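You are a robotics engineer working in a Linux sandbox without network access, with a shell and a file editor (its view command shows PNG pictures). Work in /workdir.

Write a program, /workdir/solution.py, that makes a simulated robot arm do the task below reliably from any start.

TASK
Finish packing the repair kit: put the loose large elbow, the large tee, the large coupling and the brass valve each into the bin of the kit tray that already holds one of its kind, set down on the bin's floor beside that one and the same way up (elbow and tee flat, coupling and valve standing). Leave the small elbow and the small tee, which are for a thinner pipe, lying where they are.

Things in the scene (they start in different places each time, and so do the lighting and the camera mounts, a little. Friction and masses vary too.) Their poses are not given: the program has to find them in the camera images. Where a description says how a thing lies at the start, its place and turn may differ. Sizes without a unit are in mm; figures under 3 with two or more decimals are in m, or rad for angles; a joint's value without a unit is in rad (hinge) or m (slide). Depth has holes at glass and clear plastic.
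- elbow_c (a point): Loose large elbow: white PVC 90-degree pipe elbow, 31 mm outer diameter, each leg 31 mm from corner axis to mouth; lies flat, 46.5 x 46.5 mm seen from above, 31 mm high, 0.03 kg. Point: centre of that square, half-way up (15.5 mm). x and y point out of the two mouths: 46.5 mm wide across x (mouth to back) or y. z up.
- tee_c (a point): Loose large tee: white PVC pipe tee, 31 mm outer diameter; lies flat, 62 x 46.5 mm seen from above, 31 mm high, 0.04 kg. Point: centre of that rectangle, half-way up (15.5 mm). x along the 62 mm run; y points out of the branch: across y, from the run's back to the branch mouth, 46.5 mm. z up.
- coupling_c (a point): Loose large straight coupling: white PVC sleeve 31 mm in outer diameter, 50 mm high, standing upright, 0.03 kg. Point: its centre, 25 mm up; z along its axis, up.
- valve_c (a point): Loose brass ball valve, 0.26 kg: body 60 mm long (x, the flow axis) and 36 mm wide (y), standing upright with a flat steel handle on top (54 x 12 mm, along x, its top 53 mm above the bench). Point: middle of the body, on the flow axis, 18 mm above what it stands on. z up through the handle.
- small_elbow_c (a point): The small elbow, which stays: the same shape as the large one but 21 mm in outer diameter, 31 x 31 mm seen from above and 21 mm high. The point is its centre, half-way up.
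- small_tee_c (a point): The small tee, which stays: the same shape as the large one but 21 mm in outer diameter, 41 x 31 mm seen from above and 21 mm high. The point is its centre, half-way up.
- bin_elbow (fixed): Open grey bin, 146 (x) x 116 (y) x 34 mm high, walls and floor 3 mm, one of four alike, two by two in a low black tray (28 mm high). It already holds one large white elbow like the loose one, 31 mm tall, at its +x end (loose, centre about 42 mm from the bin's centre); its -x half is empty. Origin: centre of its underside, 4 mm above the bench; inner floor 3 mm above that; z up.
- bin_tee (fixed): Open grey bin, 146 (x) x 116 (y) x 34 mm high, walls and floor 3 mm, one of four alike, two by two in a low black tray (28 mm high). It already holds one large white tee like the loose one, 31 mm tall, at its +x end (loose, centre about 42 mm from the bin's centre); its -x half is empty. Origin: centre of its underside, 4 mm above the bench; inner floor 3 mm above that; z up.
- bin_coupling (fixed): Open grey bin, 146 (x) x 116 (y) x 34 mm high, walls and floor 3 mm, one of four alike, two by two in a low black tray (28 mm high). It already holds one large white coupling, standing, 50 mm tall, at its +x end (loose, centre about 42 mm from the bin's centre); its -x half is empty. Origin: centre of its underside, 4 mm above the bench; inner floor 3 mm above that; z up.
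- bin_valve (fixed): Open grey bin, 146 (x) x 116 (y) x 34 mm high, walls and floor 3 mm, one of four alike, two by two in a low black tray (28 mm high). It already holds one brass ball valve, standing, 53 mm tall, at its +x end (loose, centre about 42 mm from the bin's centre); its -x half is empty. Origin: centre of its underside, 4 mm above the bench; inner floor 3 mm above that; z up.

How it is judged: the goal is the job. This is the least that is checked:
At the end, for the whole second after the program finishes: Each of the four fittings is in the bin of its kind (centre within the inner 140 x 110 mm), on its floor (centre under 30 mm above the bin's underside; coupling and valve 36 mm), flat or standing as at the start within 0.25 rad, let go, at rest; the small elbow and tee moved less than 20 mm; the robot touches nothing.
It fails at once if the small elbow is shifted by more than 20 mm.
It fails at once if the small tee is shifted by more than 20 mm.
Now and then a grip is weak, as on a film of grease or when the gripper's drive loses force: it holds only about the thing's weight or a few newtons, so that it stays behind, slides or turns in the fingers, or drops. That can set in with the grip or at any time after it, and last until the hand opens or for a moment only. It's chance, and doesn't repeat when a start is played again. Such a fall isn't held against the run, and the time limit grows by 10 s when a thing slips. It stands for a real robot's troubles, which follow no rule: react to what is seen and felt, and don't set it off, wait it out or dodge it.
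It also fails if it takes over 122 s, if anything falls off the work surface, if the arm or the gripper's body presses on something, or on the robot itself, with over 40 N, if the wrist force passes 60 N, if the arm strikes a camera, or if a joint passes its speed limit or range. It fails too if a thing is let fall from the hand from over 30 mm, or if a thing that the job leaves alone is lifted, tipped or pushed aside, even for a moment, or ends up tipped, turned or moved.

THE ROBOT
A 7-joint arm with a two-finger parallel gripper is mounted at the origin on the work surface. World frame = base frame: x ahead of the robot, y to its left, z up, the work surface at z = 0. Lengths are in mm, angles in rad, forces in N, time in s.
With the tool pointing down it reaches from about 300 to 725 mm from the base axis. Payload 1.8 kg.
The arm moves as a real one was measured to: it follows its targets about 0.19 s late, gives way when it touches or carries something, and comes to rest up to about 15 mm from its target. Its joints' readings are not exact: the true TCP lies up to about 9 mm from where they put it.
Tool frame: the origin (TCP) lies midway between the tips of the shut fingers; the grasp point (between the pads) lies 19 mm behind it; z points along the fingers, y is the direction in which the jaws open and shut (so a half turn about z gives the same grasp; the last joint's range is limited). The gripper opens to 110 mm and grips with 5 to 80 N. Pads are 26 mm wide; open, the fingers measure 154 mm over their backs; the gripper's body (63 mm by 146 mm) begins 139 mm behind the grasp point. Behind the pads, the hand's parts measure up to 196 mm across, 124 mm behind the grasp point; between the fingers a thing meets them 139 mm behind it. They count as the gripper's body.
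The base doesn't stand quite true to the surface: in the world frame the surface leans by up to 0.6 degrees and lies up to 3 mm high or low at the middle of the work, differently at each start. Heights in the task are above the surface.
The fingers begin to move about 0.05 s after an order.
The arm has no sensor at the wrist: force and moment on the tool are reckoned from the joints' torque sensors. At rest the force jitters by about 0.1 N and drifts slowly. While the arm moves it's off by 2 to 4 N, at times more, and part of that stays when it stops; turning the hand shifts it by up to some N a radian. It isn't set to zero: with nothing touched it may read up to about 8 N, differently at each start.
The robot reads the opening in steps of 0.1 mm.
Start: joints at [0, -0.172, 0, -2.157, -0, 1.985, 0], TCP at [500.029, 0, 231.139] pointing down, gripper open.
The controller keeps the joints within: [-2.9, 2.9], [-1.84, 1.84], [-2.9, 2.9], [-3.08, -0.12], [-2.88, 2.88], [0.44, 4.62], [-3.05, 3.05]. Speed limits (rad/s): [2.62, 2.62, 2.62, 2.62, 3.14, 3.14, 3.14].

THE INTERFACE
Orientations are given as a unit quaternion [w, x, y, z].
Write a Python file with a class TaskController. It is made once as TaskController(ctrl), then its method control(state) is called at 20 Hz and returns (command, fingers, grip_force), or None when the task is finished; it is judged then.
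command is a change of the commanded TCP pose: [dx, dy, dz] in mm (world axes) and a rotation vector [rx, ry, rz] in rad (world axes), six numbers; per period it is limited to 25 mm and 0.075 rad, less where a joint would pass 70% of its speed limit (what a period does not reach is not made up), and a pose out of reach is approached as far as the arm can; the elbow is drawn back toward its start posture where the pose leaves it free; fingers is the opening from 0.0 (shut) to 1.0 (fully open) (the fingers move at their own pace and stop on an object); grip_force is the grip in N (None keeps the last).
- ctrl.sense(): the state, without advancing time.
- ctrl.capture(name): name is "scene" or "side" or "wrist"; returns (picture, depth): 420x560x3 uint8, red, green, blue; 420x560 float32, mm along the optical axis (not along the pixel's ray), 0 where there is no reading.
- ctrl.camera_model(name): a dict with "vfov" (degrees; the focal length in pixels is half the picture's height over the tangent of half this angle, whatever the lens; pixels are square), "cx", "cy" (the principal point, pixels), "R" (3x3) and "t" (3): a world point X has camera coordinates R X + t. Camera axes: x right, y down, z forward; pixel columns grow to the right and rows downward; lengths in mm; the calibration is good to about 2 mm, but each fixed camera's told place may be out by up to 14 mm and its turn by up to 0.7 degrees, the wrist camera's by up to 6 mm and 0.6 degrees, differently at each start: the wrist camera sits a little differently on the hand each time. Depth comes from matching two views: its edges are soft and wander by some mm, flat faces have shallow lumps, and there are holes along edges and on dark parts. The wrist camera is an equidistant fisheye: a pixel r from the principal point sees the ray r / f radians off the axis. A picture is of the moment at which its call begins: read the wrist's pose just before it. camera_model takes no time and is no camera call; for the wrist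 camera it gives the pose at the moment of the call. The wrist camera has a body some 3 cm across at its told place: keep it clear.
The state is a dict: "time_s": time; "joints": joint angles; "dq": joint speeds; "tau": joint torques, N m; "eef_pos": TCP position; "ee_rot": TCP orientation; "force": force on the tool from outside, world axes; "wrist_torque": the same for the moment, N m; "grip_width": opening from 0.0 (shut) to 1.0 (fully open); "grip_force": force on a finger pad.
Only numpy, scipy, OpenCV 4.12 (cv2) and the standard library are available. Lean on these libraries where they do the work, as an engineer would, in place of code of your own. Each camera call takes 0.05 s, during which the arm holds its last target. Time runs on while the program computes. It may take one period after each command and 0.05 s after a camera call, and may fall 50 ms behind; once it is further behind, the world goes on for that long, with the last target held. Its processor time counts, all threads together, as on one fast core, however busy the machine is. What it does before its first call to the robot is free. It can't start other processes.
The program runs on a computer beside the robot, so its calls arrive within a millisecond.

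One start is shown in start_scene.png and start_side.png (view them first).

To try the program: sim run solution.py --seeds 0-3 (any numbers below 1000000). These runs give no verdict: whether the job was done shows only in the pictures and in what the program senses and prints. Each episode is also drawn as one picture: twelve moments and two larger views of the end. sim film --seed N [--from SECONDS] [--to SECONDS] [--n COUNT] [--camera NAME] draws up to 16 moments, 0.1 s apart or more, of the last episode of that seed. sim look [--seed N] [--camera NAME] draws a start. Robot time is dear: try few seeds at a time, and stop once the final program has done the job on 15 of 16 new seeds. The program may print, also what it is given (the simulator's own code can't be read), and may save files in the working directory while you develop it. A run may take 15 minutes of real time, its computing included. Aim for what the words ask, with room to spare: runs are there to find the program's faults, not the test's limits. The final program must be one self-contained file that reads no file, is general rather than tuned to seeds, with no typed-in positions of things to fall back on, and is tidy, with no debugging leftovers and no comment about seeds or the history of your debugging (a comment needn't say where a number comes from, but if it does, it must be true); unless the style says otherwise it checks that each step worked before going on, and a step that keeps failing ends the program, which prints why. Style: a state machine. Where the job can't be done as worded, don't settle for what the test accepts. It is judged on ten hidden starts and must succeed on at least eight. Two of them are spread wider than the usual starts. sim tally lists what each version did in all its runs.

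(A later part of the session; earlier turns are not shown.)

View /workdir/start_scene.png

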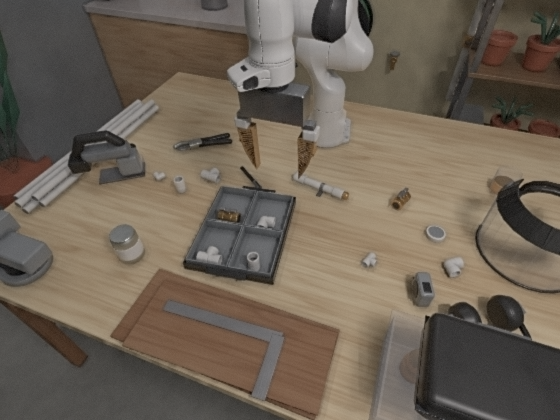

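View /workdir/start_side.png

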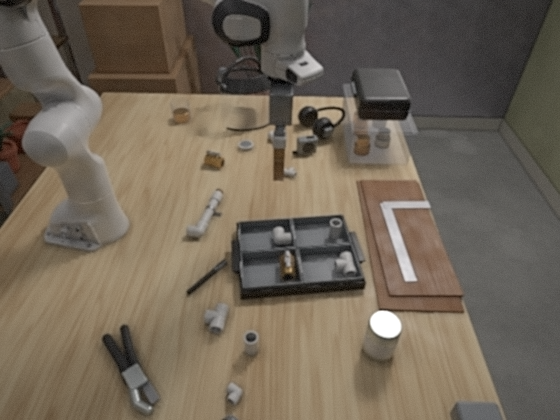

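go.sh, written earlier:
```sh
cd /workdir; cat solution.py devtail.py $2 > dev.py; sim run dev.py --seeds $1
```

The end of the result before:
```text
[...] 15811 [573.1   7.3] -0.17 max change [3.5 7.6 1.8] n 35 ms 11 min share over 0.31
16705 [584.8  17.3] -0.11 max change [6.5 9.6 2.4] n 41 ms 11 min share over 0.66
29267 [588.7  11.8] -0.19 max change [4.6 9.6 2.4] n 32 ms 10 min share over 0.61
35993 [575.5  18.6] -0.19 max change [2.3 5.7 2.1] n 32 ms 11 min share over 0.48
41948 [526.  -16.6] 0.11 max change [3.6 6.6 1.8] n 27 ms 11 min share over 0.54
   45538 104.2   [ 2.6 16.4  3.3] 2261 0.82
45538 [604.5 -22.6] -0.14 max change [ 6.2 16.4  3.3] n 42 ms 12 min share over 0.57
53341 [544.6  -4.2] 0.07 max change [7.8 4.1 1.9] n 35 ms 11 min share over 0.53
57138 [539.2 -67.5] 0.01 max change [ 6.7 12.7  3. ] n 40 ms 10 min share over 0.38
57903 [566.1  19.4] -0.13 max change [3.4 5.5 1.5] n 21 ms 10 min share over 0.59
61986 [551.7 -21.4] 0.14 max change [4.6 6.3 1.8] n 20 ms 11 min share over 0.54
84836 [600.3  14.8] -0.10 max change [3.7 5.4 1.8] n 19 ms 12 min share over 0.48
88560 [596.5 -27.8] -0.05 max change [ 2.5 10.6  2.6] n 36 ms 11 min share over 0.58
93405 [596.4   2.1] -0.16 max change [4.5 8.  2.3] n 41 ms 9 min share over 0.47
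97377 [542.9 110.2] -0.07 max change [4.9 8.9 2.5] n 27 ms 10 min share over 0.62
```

```bash
cd /workdir && bash go.sh 101,103 2>&1 | grep -v '   held'
```

```text
seed 101: ran (59.26 s, 0.71 s of it while the program computed)
  peaks (forces smoothed over 0.04 s; joint_speed as a share of its limit): {'wrist_N': 7.99, 'joint_speed': 0.36}
  printed:
    ID 29976
       6.9   grasp valve [443.09 368.28   4.    -0.73   0.  ] open 60 gap 40 fit 0.94
      17.2   placed [653.13 -69.3    9.24   0.05   0.  ] gap 14
      17.7 s  valve: packed
             in bin at [-25.99   0.04] z 25.0 lean 0.00 fit 0.95
      19.8   grasp coupling [ 543.72 -363.07   10.      0.26    0.  ] open 55 gap 40 fit 0.96
      29.1   placed [503.13 -73.9   13.86   0.05   0.  ] gap 17
      29.7 s  coupling: packed
             in bin at [-23.18  -0.85] z 32.0 lean 0.00 fit 0.97
      31.3   grasp elbow [ 359.04 -279.79    4.      0.06    0.  ] open 70 gap 40 fit 0.97
      42.4   placed [645.32  49.73   8.95   0.05   0.  ] gap 8
      43.1 s  elbow: packed
             in bin at [-24.85  -1.94] z 22.5 lean 0.00 fit 0.96
      45.3   grasp tee [ 439.15 -361.3     4.      0.04    0.  ] open 70 gap 40 fit 0.97
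      55.9   placed [498.95  45.31   8.84   0.05   0.  ] gap 10
      56.5 s  tee: packed
             in bin at [-22.26  -1.54] z 22.5 lean 0.00 fit 0.97
    All four fittings are packed.
seed 103: ran (61.79 s, 0.84 s of it while the program computed)
  peaks (forces smoothed over 0.04 s; joint_speed as a share of its limit): {'wrist_N': 6.95, 'joint_speed': 0.35}
  printed:
    ID 12127
       6.7   grasp coupling [430.06 309.47  10.    -0.     0.  ] open 55 gap 27 fit 0.97
      15.6   placed [593.28  47.4   12.88   0.15   0.  ] gap 16
      16.1 s  coupling: packed
             in bin at [-23.34  -0.51] z 32.0 lean 0.00 fit 0.97
      17.4   grasp tee [552.32 185.6    4.     0.5    0.  ] open 70 gap 25 fit 0.97
      26.9   placed [460.59 -91.62   9.13   0.15   0.  ] gap 9
      27.5 s  tee: packed
             in bin at [-25.06  -1.49] z 22.5 lean 0.00 fit 0.97
      28.9   grasp valve [ 371.46 -239.27    4.      0.37    0.  ] open 60 gap 40 fit 0.93
      37.6   placed [443.17  26.08   8.96   0.15   0.  ] gap 14
      38.2 s  valve: packed
             in bin at [-24.06  -2.05] z 25.0 lean 0.00 fit 0.94
      40.5   grasp elbow [470.46 383.71   4.     0.03   0.  ] open 70 gap 17 fit 0.94
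      43.9 s  elbow: is held with 1 N, has slid 2 mm and turned 0.00 rad
      45.9   placed [470.46 383.71   2.53   0.03   0.  ] gap 40
      46.7 s  elbow: not packed yet, leaning 0.00 rad
             in bin at [ 49.98 347.01] z 15.5 lean 0.00 fit 0.96
      47.4   grasp elbow [473.76 382.81   4.     0.09   0.  ] open 70 gap 40 fit 0.96
      58.1   placed [610.16 -69.81  13.05   0.15   0.  ] gap 10
      58.7 s  elbow: packed
             in bin at [-19.96   0.67] z 22.5 lean 0.00 fit 0.95
    All four fittings are packed.
seed 101 drawn, picture: /workdir/pics/film_41_101.png
seed 103 drawn, picture: /workdir/pics/film_41_103.png
2 run
```

```bash
cd /workdir && sim run solution.py --seeds 200-203
```

```text
seed 200: ran (62.61 s, 0.76 s of it while the program computed)
  peaks (forces smoothed over 0.04 s; joint_speed as a share of its limit): {'wrist_N': 7.78, 'joint_speed': 0.46}
  printed:
      18.3 s  elbow: packed
      31.6 s  coupling: packed
      44.7 s  tee: packed
      59.8 s  valve: packed
    All four fittings are packed.
seed 201: ran (75.36 s, 1.26 s of it while the program computed)
  peaks (forces smoothed over 0.04 s; joint_speed as a share of its limit): {'wrist_N': 7.96, 'joint_speed': 0.36}
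  printed:
      16.0 s  coupling: is held with 2 N, has slid 1 mm and turned 0.00 rad
      18.7 s  coupling: not packed yet, leaning 0.00 rad
      29.9 s  coupling: packed
      43.7 s  valve: packed
      57.9 s  elbow: packed
      72.5 s  tee: packed
    All four fittings are packed.
seed 202: ran (61.98 s, 0.92 s of it while the program computed)
  peaks (forces smoothed over 0.04 s; joint_speed as a share of its limit): {'wrist_N': 6.38, 'joint_speed': 0.41}
  printed:
      16.3 s  valve: packed
      27.8 s  elbow: packed
      33.2 s  coupling: is held with 1 N, has slid 2 mm and turned 0.00 rad
      35.8 s  coupling: not packed yet, leaning 0.00 rad
      45.3 s  coupling: packed
      59.1 s  tee: packed
    All four fittings are packed.
seed 203: ran (58.29 s, 0.99 s of it while the program computed)
  peaks (forces smoothed over 0.04 s; joint_speed as a share of its limit): {'wrist_N': 6.33, 'joint_speed': 0.39}
  printed:
      17.1 s  valve: packed
      27.9 s  coupling: packed
      39.9 s  tee: packed
      55.5 s  elbow: packed
    All four fittings are packed.
seed 200 drawn, picture: /workdir/pics/film_45_200.png
seed 201 drawn, picture: /workdir/pics/film_45_201.png
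seed 202 drawn, picture: /workdir/pics/film_45_202.png
seed 203 drawn, picture: /workdir/pics/film_45_203.png
4 run
```

```bash
cd /workdir && cat > ends.py <<'E'
import sys,cv2,numpy as np
ims=[cv2.imread(f)[675:] for f in sys.argv[1:]]
ims=[cv2.resize(i,None,fx=.8,fy=.8,interpolation=cv2.INTER_AREA) for i in ims]
for i,f in zip(ims,sys.argv[1:]): cv2.putText(i,f.split('_')[-1][:-4],(5,350),0,1,(0,255,255),2)
cv2.imwrite('v.png',np.vstack([np.hstack(ims[i:i+2]) for i in range(0,len(ims),2)]))
E
python3 ends.py pics/film_45_20[0-3].png
```

View /workdir/v.png

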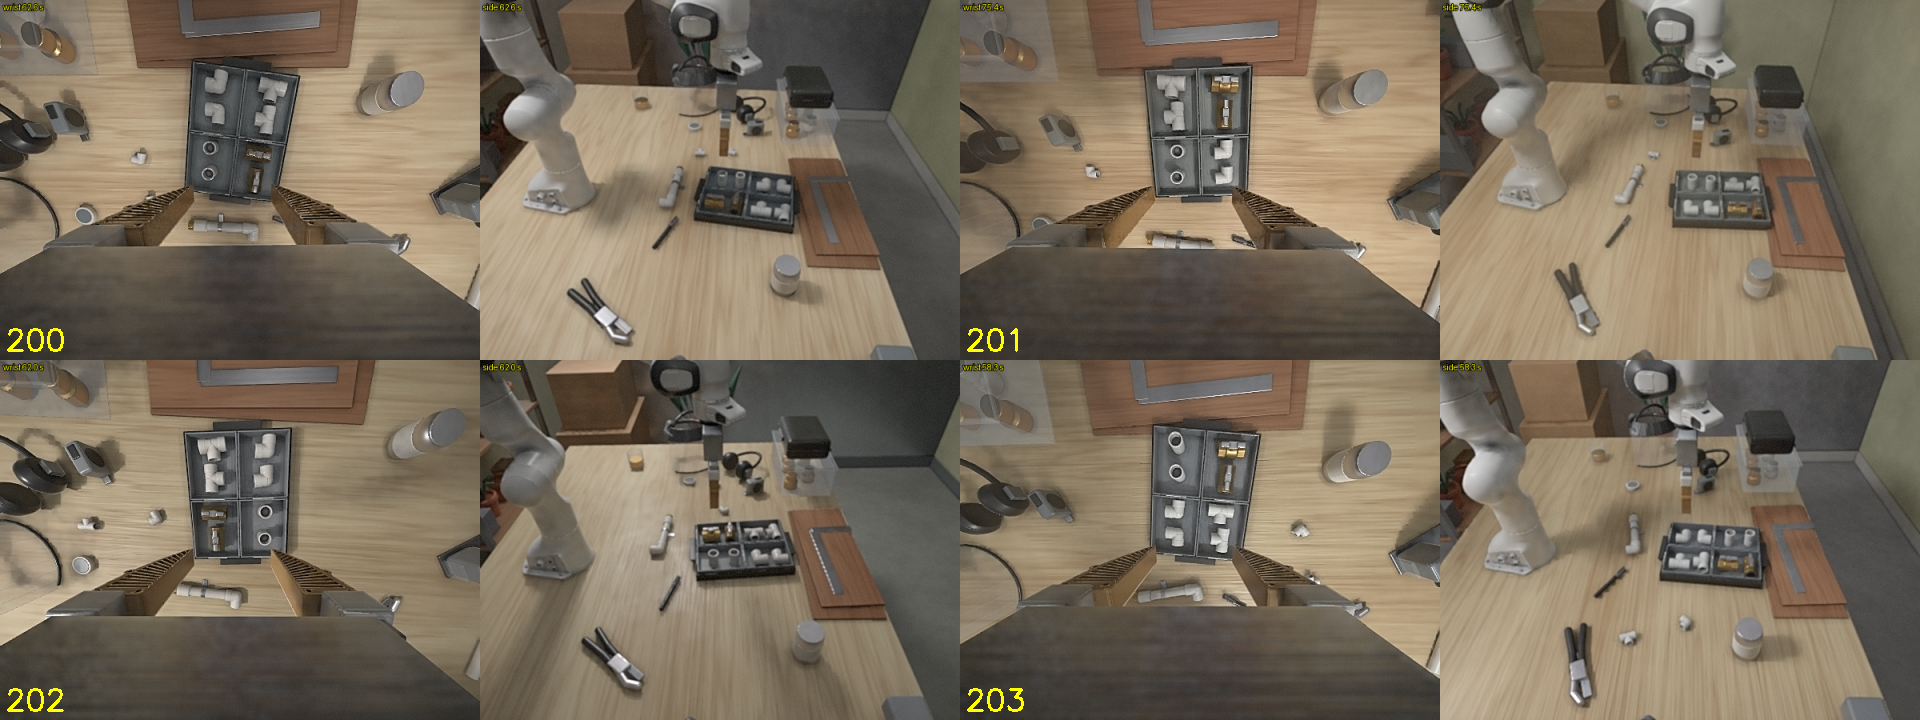

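```bash
cd /workdir && sim run solution.py --seeds 204-207 | tee o.txt; python3 ends.py $(grep -o '/workdir/pics/.*png' o.txt)
```

View /workdir/v.png

```text
seed 204: ran (68.13 s, 0.97 s of it while the program computed)
  peaks (forces smoothed over 0.04 s; joint_speed as a share of its limit): {'wrist_N': 6.24, 'joint_speed': 0.49}
  printed:
      18.5 s  tee: packed
      31.4 s  valve: packed
      45.0 s  elbow: packed
      65.2 s  coupling: packed
    All four fittings are packed.
seed 205: ran (62.28 s, 0.53 s of it while the program computed)
  peaks (forces smoothed over 0.04 s; joint_speed as a share of its limit): {'wrist_N': 5.99, 'joint_speed': 0.56}
  printed:
      17.8 s  valve: packed
      30.0 s  tee: packed
      43.9 s  elbow: packed
      59.4 s  coupling: packed
    All four fittings are packed.
seed 206: ran (59.13 s, 0.78 s of it while the program computed)
  peaks (forces smoothed over 0.04 s; joint_speed as a share of its limit): {'wrist_N': 7.03, 'joint_speed': 0.42}
  printed:
      16.4 s  coupling: packed
      29.0 s  elbow: packed
      42.3 s  tee: packed
      56.2 s  valve: packed
    All four fittings are packed.
seed 207: ran (70.89 s, 0.74 s of it while the program computed)
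  peaks (forces smoothed over 0.04 s; joint_speed as a share of its limit): {'wrist_N': 6.68, 'joint_speed': 0.31}
  printed:
       9.8 s  valve: is held with 6 N, has slid 2 mm and turned 0.00 rad
      12.5 s  valve: not packed yet, leaning 0.00 rad
      22.2 s  valve: packed
      34.8 s  tee: packed
      47.0 s  elbow: packed
      53.4 s  coupling: is held with 3 N, has slid 0 mm and turned 0.00 rad
      56.6 s  coupling: not packed yet, leaning 0.00 rad
      68.2 s  coupling: packed
    All four fittings are packed.
seed 204 drawn, picture: /workdir/pics/film_49_204.png
seed 205 drawn, picture: /workdir/pics/film_49_205.png
seed 206 drawn, picture: /workdir/pics/film_49_206.png
seed 207 drawn, picture: /workdir/pics/film_49_207.png
4 run
```

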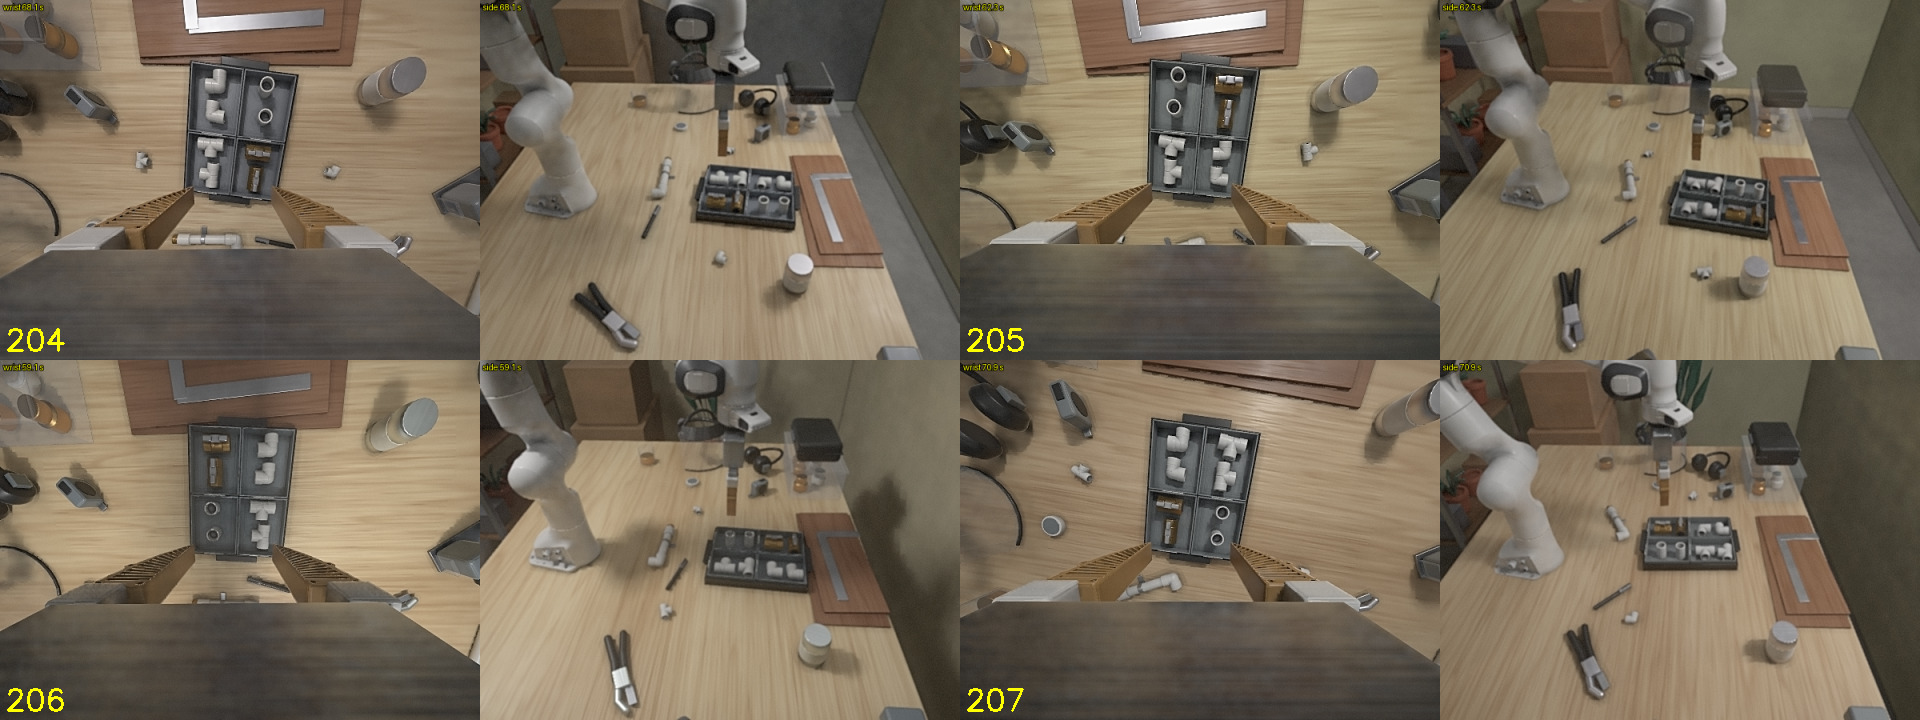

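```bash
cd /workdir && sim run solution.py --seeds 208-211 | tee o.txt; python3 ends.py $(grep -o '/workdir/pics/.*png' o.txt)
```

View /workdir/v.png

```text
seed 208: ran (58.63 s, 0.93 s of it while the program computed)
  peaks (forces smoothed over 0.04 s; joint_speed as a share of its limit): {'wrist_N': 6.62, 'joint_speed': 0.35}
  printed:
      17.6 s  valve: packed
      29.7 s  elbow: packed
      42.7 s  coupling: packed
      55.7 s  tee: packed
    All four fittings are packed.
seed 209: ran (59.06 s, 0.76 s of it while the program computed)
  peaks (forces smoothed over 0.04 s; joint_speed as a share of its limit): {'wrist_N': 6.08, 'joint_speed': 0.48}
  printed:
      17.6 s  elbow: packed
      29.5 s  tee: packed
      42.2 s  valve: packed
      56.1 s  coupling: packed
    All four fittings are packed.
seed 210: ran (61.53 s, 1.08 s of it while the program computed)
  peaks (forces smoothed over 0.04 s; joint_speed as a share of its limit): {'wrist_N': 7.11, 'joint_speed': 0.5}
  printed:
      17.9 s  coupling: packed
      30.0 s  valve: packed
      44.5 s  tee: packed
      58.6 s  elbow: packed
    All four fittings are packed.
seed 211: ran (64.19 s, 0.79 s of it while the program computed)
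  peaks (forces smoothed over 0.04 s; joint_speed as a share of its limit): {'wrist_N': 6.71, 'joint_speed': 0.41}
  printed:
      17.2 s  coupling: packed
      29.2 s  tee: packed
      34.3 s  elbow: is held with 2 N, has slid 1 mm and turned 0.00 rad
      36.9 s  elbow: not packed yet, leaning 0.00 rad
      48.0 s  elbow: packed
      61.4 s  valve: packed
    All four fittings are packed.
seed 208 drawn, picture: /workdir/pics/film_53_208.png
seed 209 drawn, picture: /workdir/pics/film_53_209.png
seed 210 drawn, picture: /workdir/pics/film_53_210.png
seed 211 drawn, picture: /workdir/pics/film_53_211.png
4 run
```

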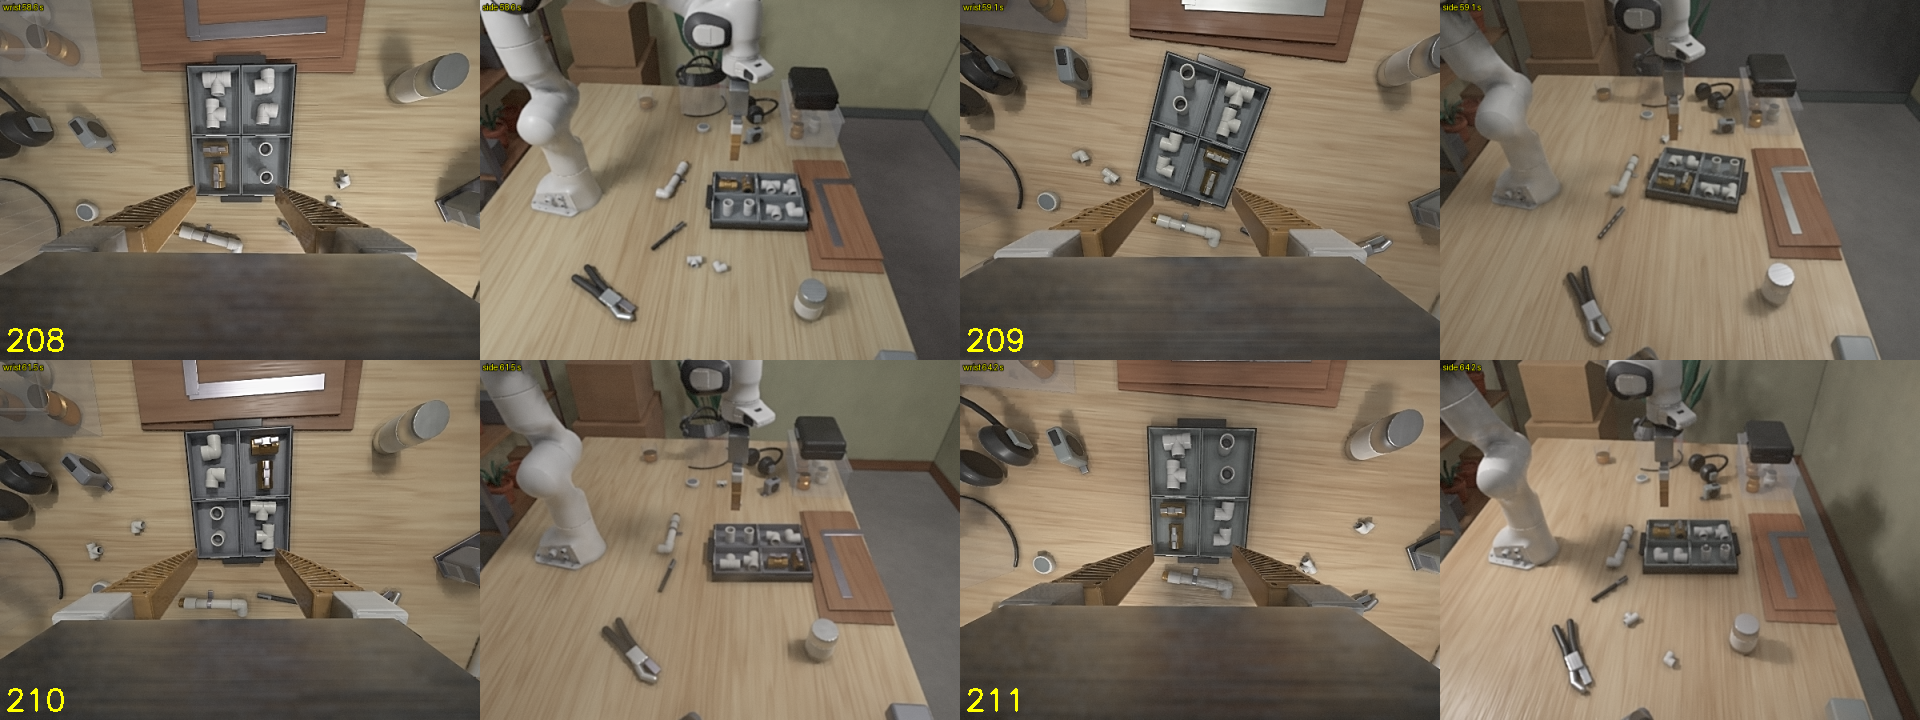

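```bash
cd /workdir && sim run solution.py --seeds 212-215 | tee o.txt; python3 ends.py $(grep -o '/workdir/pics/.*png' o.txt); sim tally | tail -7
```

View /workdir/v.png

```text
seed 212: ran (56.98 s, 0.73 s of it while the program computed)
  peaks (forces smoothed over 0.04 s; joint_speed as a share of its limit): {'wrist_N': 5.91, 'joint_speed': 0.44}
  printed:
      16.6 s  valve: packed
      28.9 s  coupling: packed
      41.1 s  elbow: packed
      54.1 s  tee: packed
    All four fittings are packed.
seed 213: ran (60.91 s, 1.16 s of it while the program computed)
  peaks (forces smoothed over 0.04 s; joint_speed as a share of its limit): {'wrist_N': 7.67, 'joint_speed': 0.44}
  printed:
      18.8 s  valve: packed
      30.5 s  tee: packed
      44.5 s  elbow: packed
      57.9 s  coupling: packed
    All four fittings are packed.
seed 214: ran (58.51 s, 0.96 s of it while the program computed)
  peaks (forces smoothed over 0.04 s; joint_speed as a share of its limit): {'wrist_N': 6.97, 'joint_speed': 0.32}
  printed:
      20.0 s  elbow: packed
      32.0 s  coupling: packed
      43.9 s  valve: packed
      55.8 s  tee: packed
    All four fittings are packed.
seed 215: ran (57.53 s, 0.78 s of it while the program computed)
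  peaks (forces smoothed over 0.04 s; joint_speed as a share of its limit): {'wrist_N': 7.18, 'joint_speed': 0.29}
  printed:
      16.6 s  tee: packed
      28.5 s  valve: packed
      41.6 s  coupling: packed
      54.6 s  elbow: packed
    All four fittings are packed.
seed 212 drawn, picture: /workdir/pics/film_57_212.png
seed 213 drawn, picture: /workdir/pics/film_57_213.png
seed 214 drawn, picture: /workdir/pics/film_57_214.png
seed 215 drawn, picture: /workdir/pics/film_57_215.png
4 run
version 9, dev.py: 4 runs, on seeds 11-14; peak wrist force 8 N, highest fall 0 mm, largest shift of a thing to be left alone 0 mm
version 10, dev.py: 4 runs, on seeds 15-18; peak wrist force 11 N, highest fall 47 mm, largest shift of a thing to be left alone 0 mm
version 11, dev.py: 4 runs, on seeds 19-22; peak wrist force 12 N, highest fall 47 mm, largest shift of a thing to be left alone 0 mm
version 12, solution.py: 4 runs, on seeds 100-103; peak wrist force 16 N, highest fall 0 mm, largest shift of a thing to be left alone 0 mm
version 13, dev.py: 2 runs, on seeds 101,103; peak wrist force 16 N, highest fall 0 mm, largest shift of a thing to be left alone 0 mm
version 14, dev.py: 2 runs, on seeds 101,103; peak wrist force 8 N, highest fall 0 mm, largest shift of a thing to be left alone 0 mm
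version 15, solution.py as it stands: 16 runs, on seeds 200-215; peak wrist force 8 N, highest fall 0 mm, largest shift of a thing to be left alone 0 mm
```

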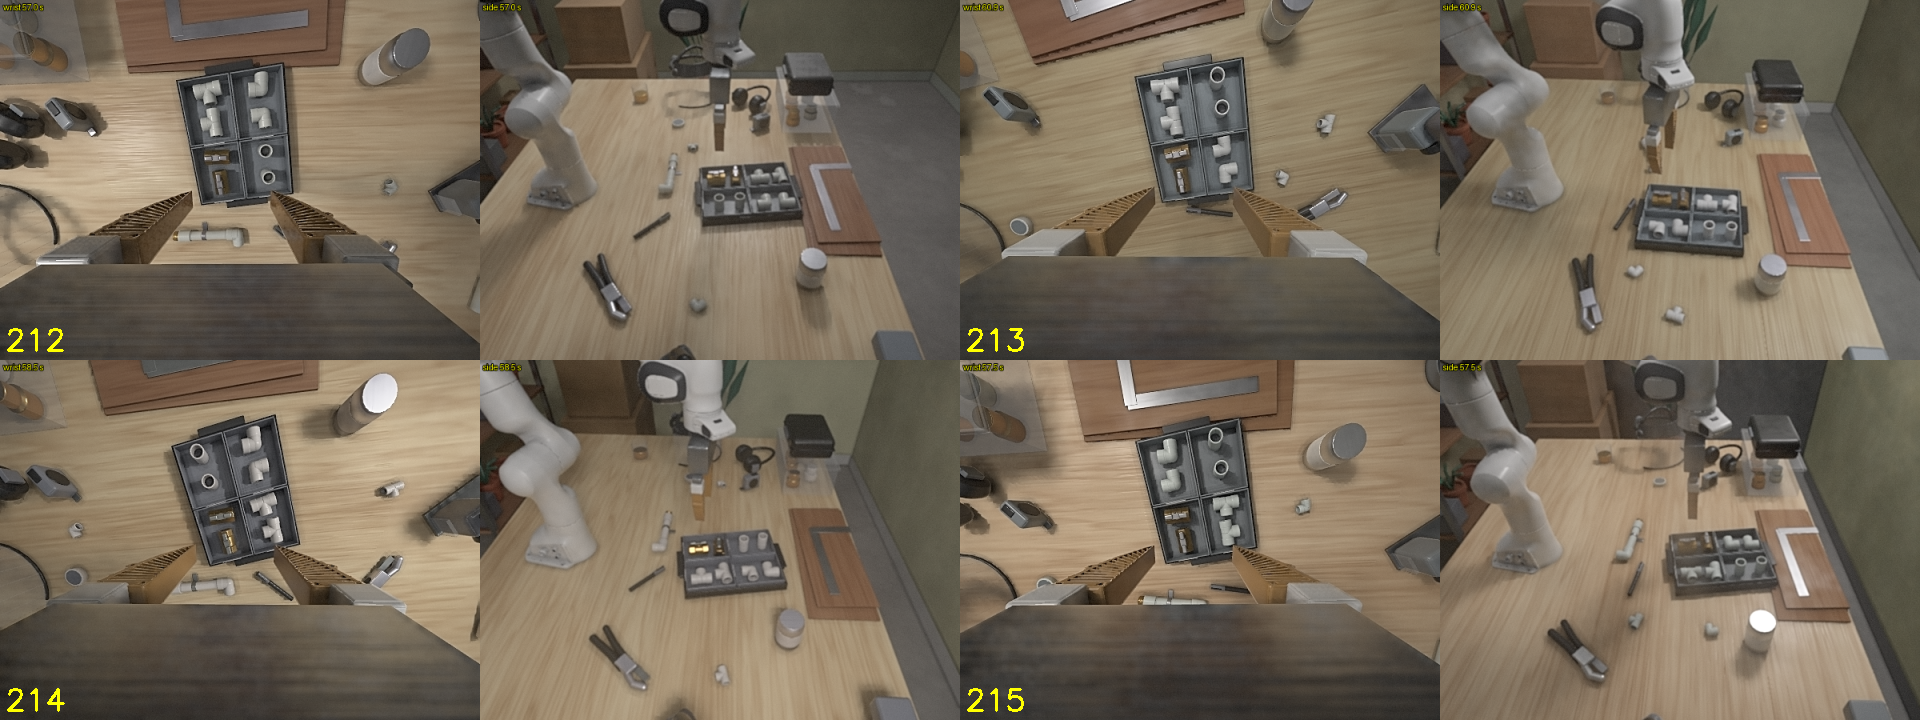

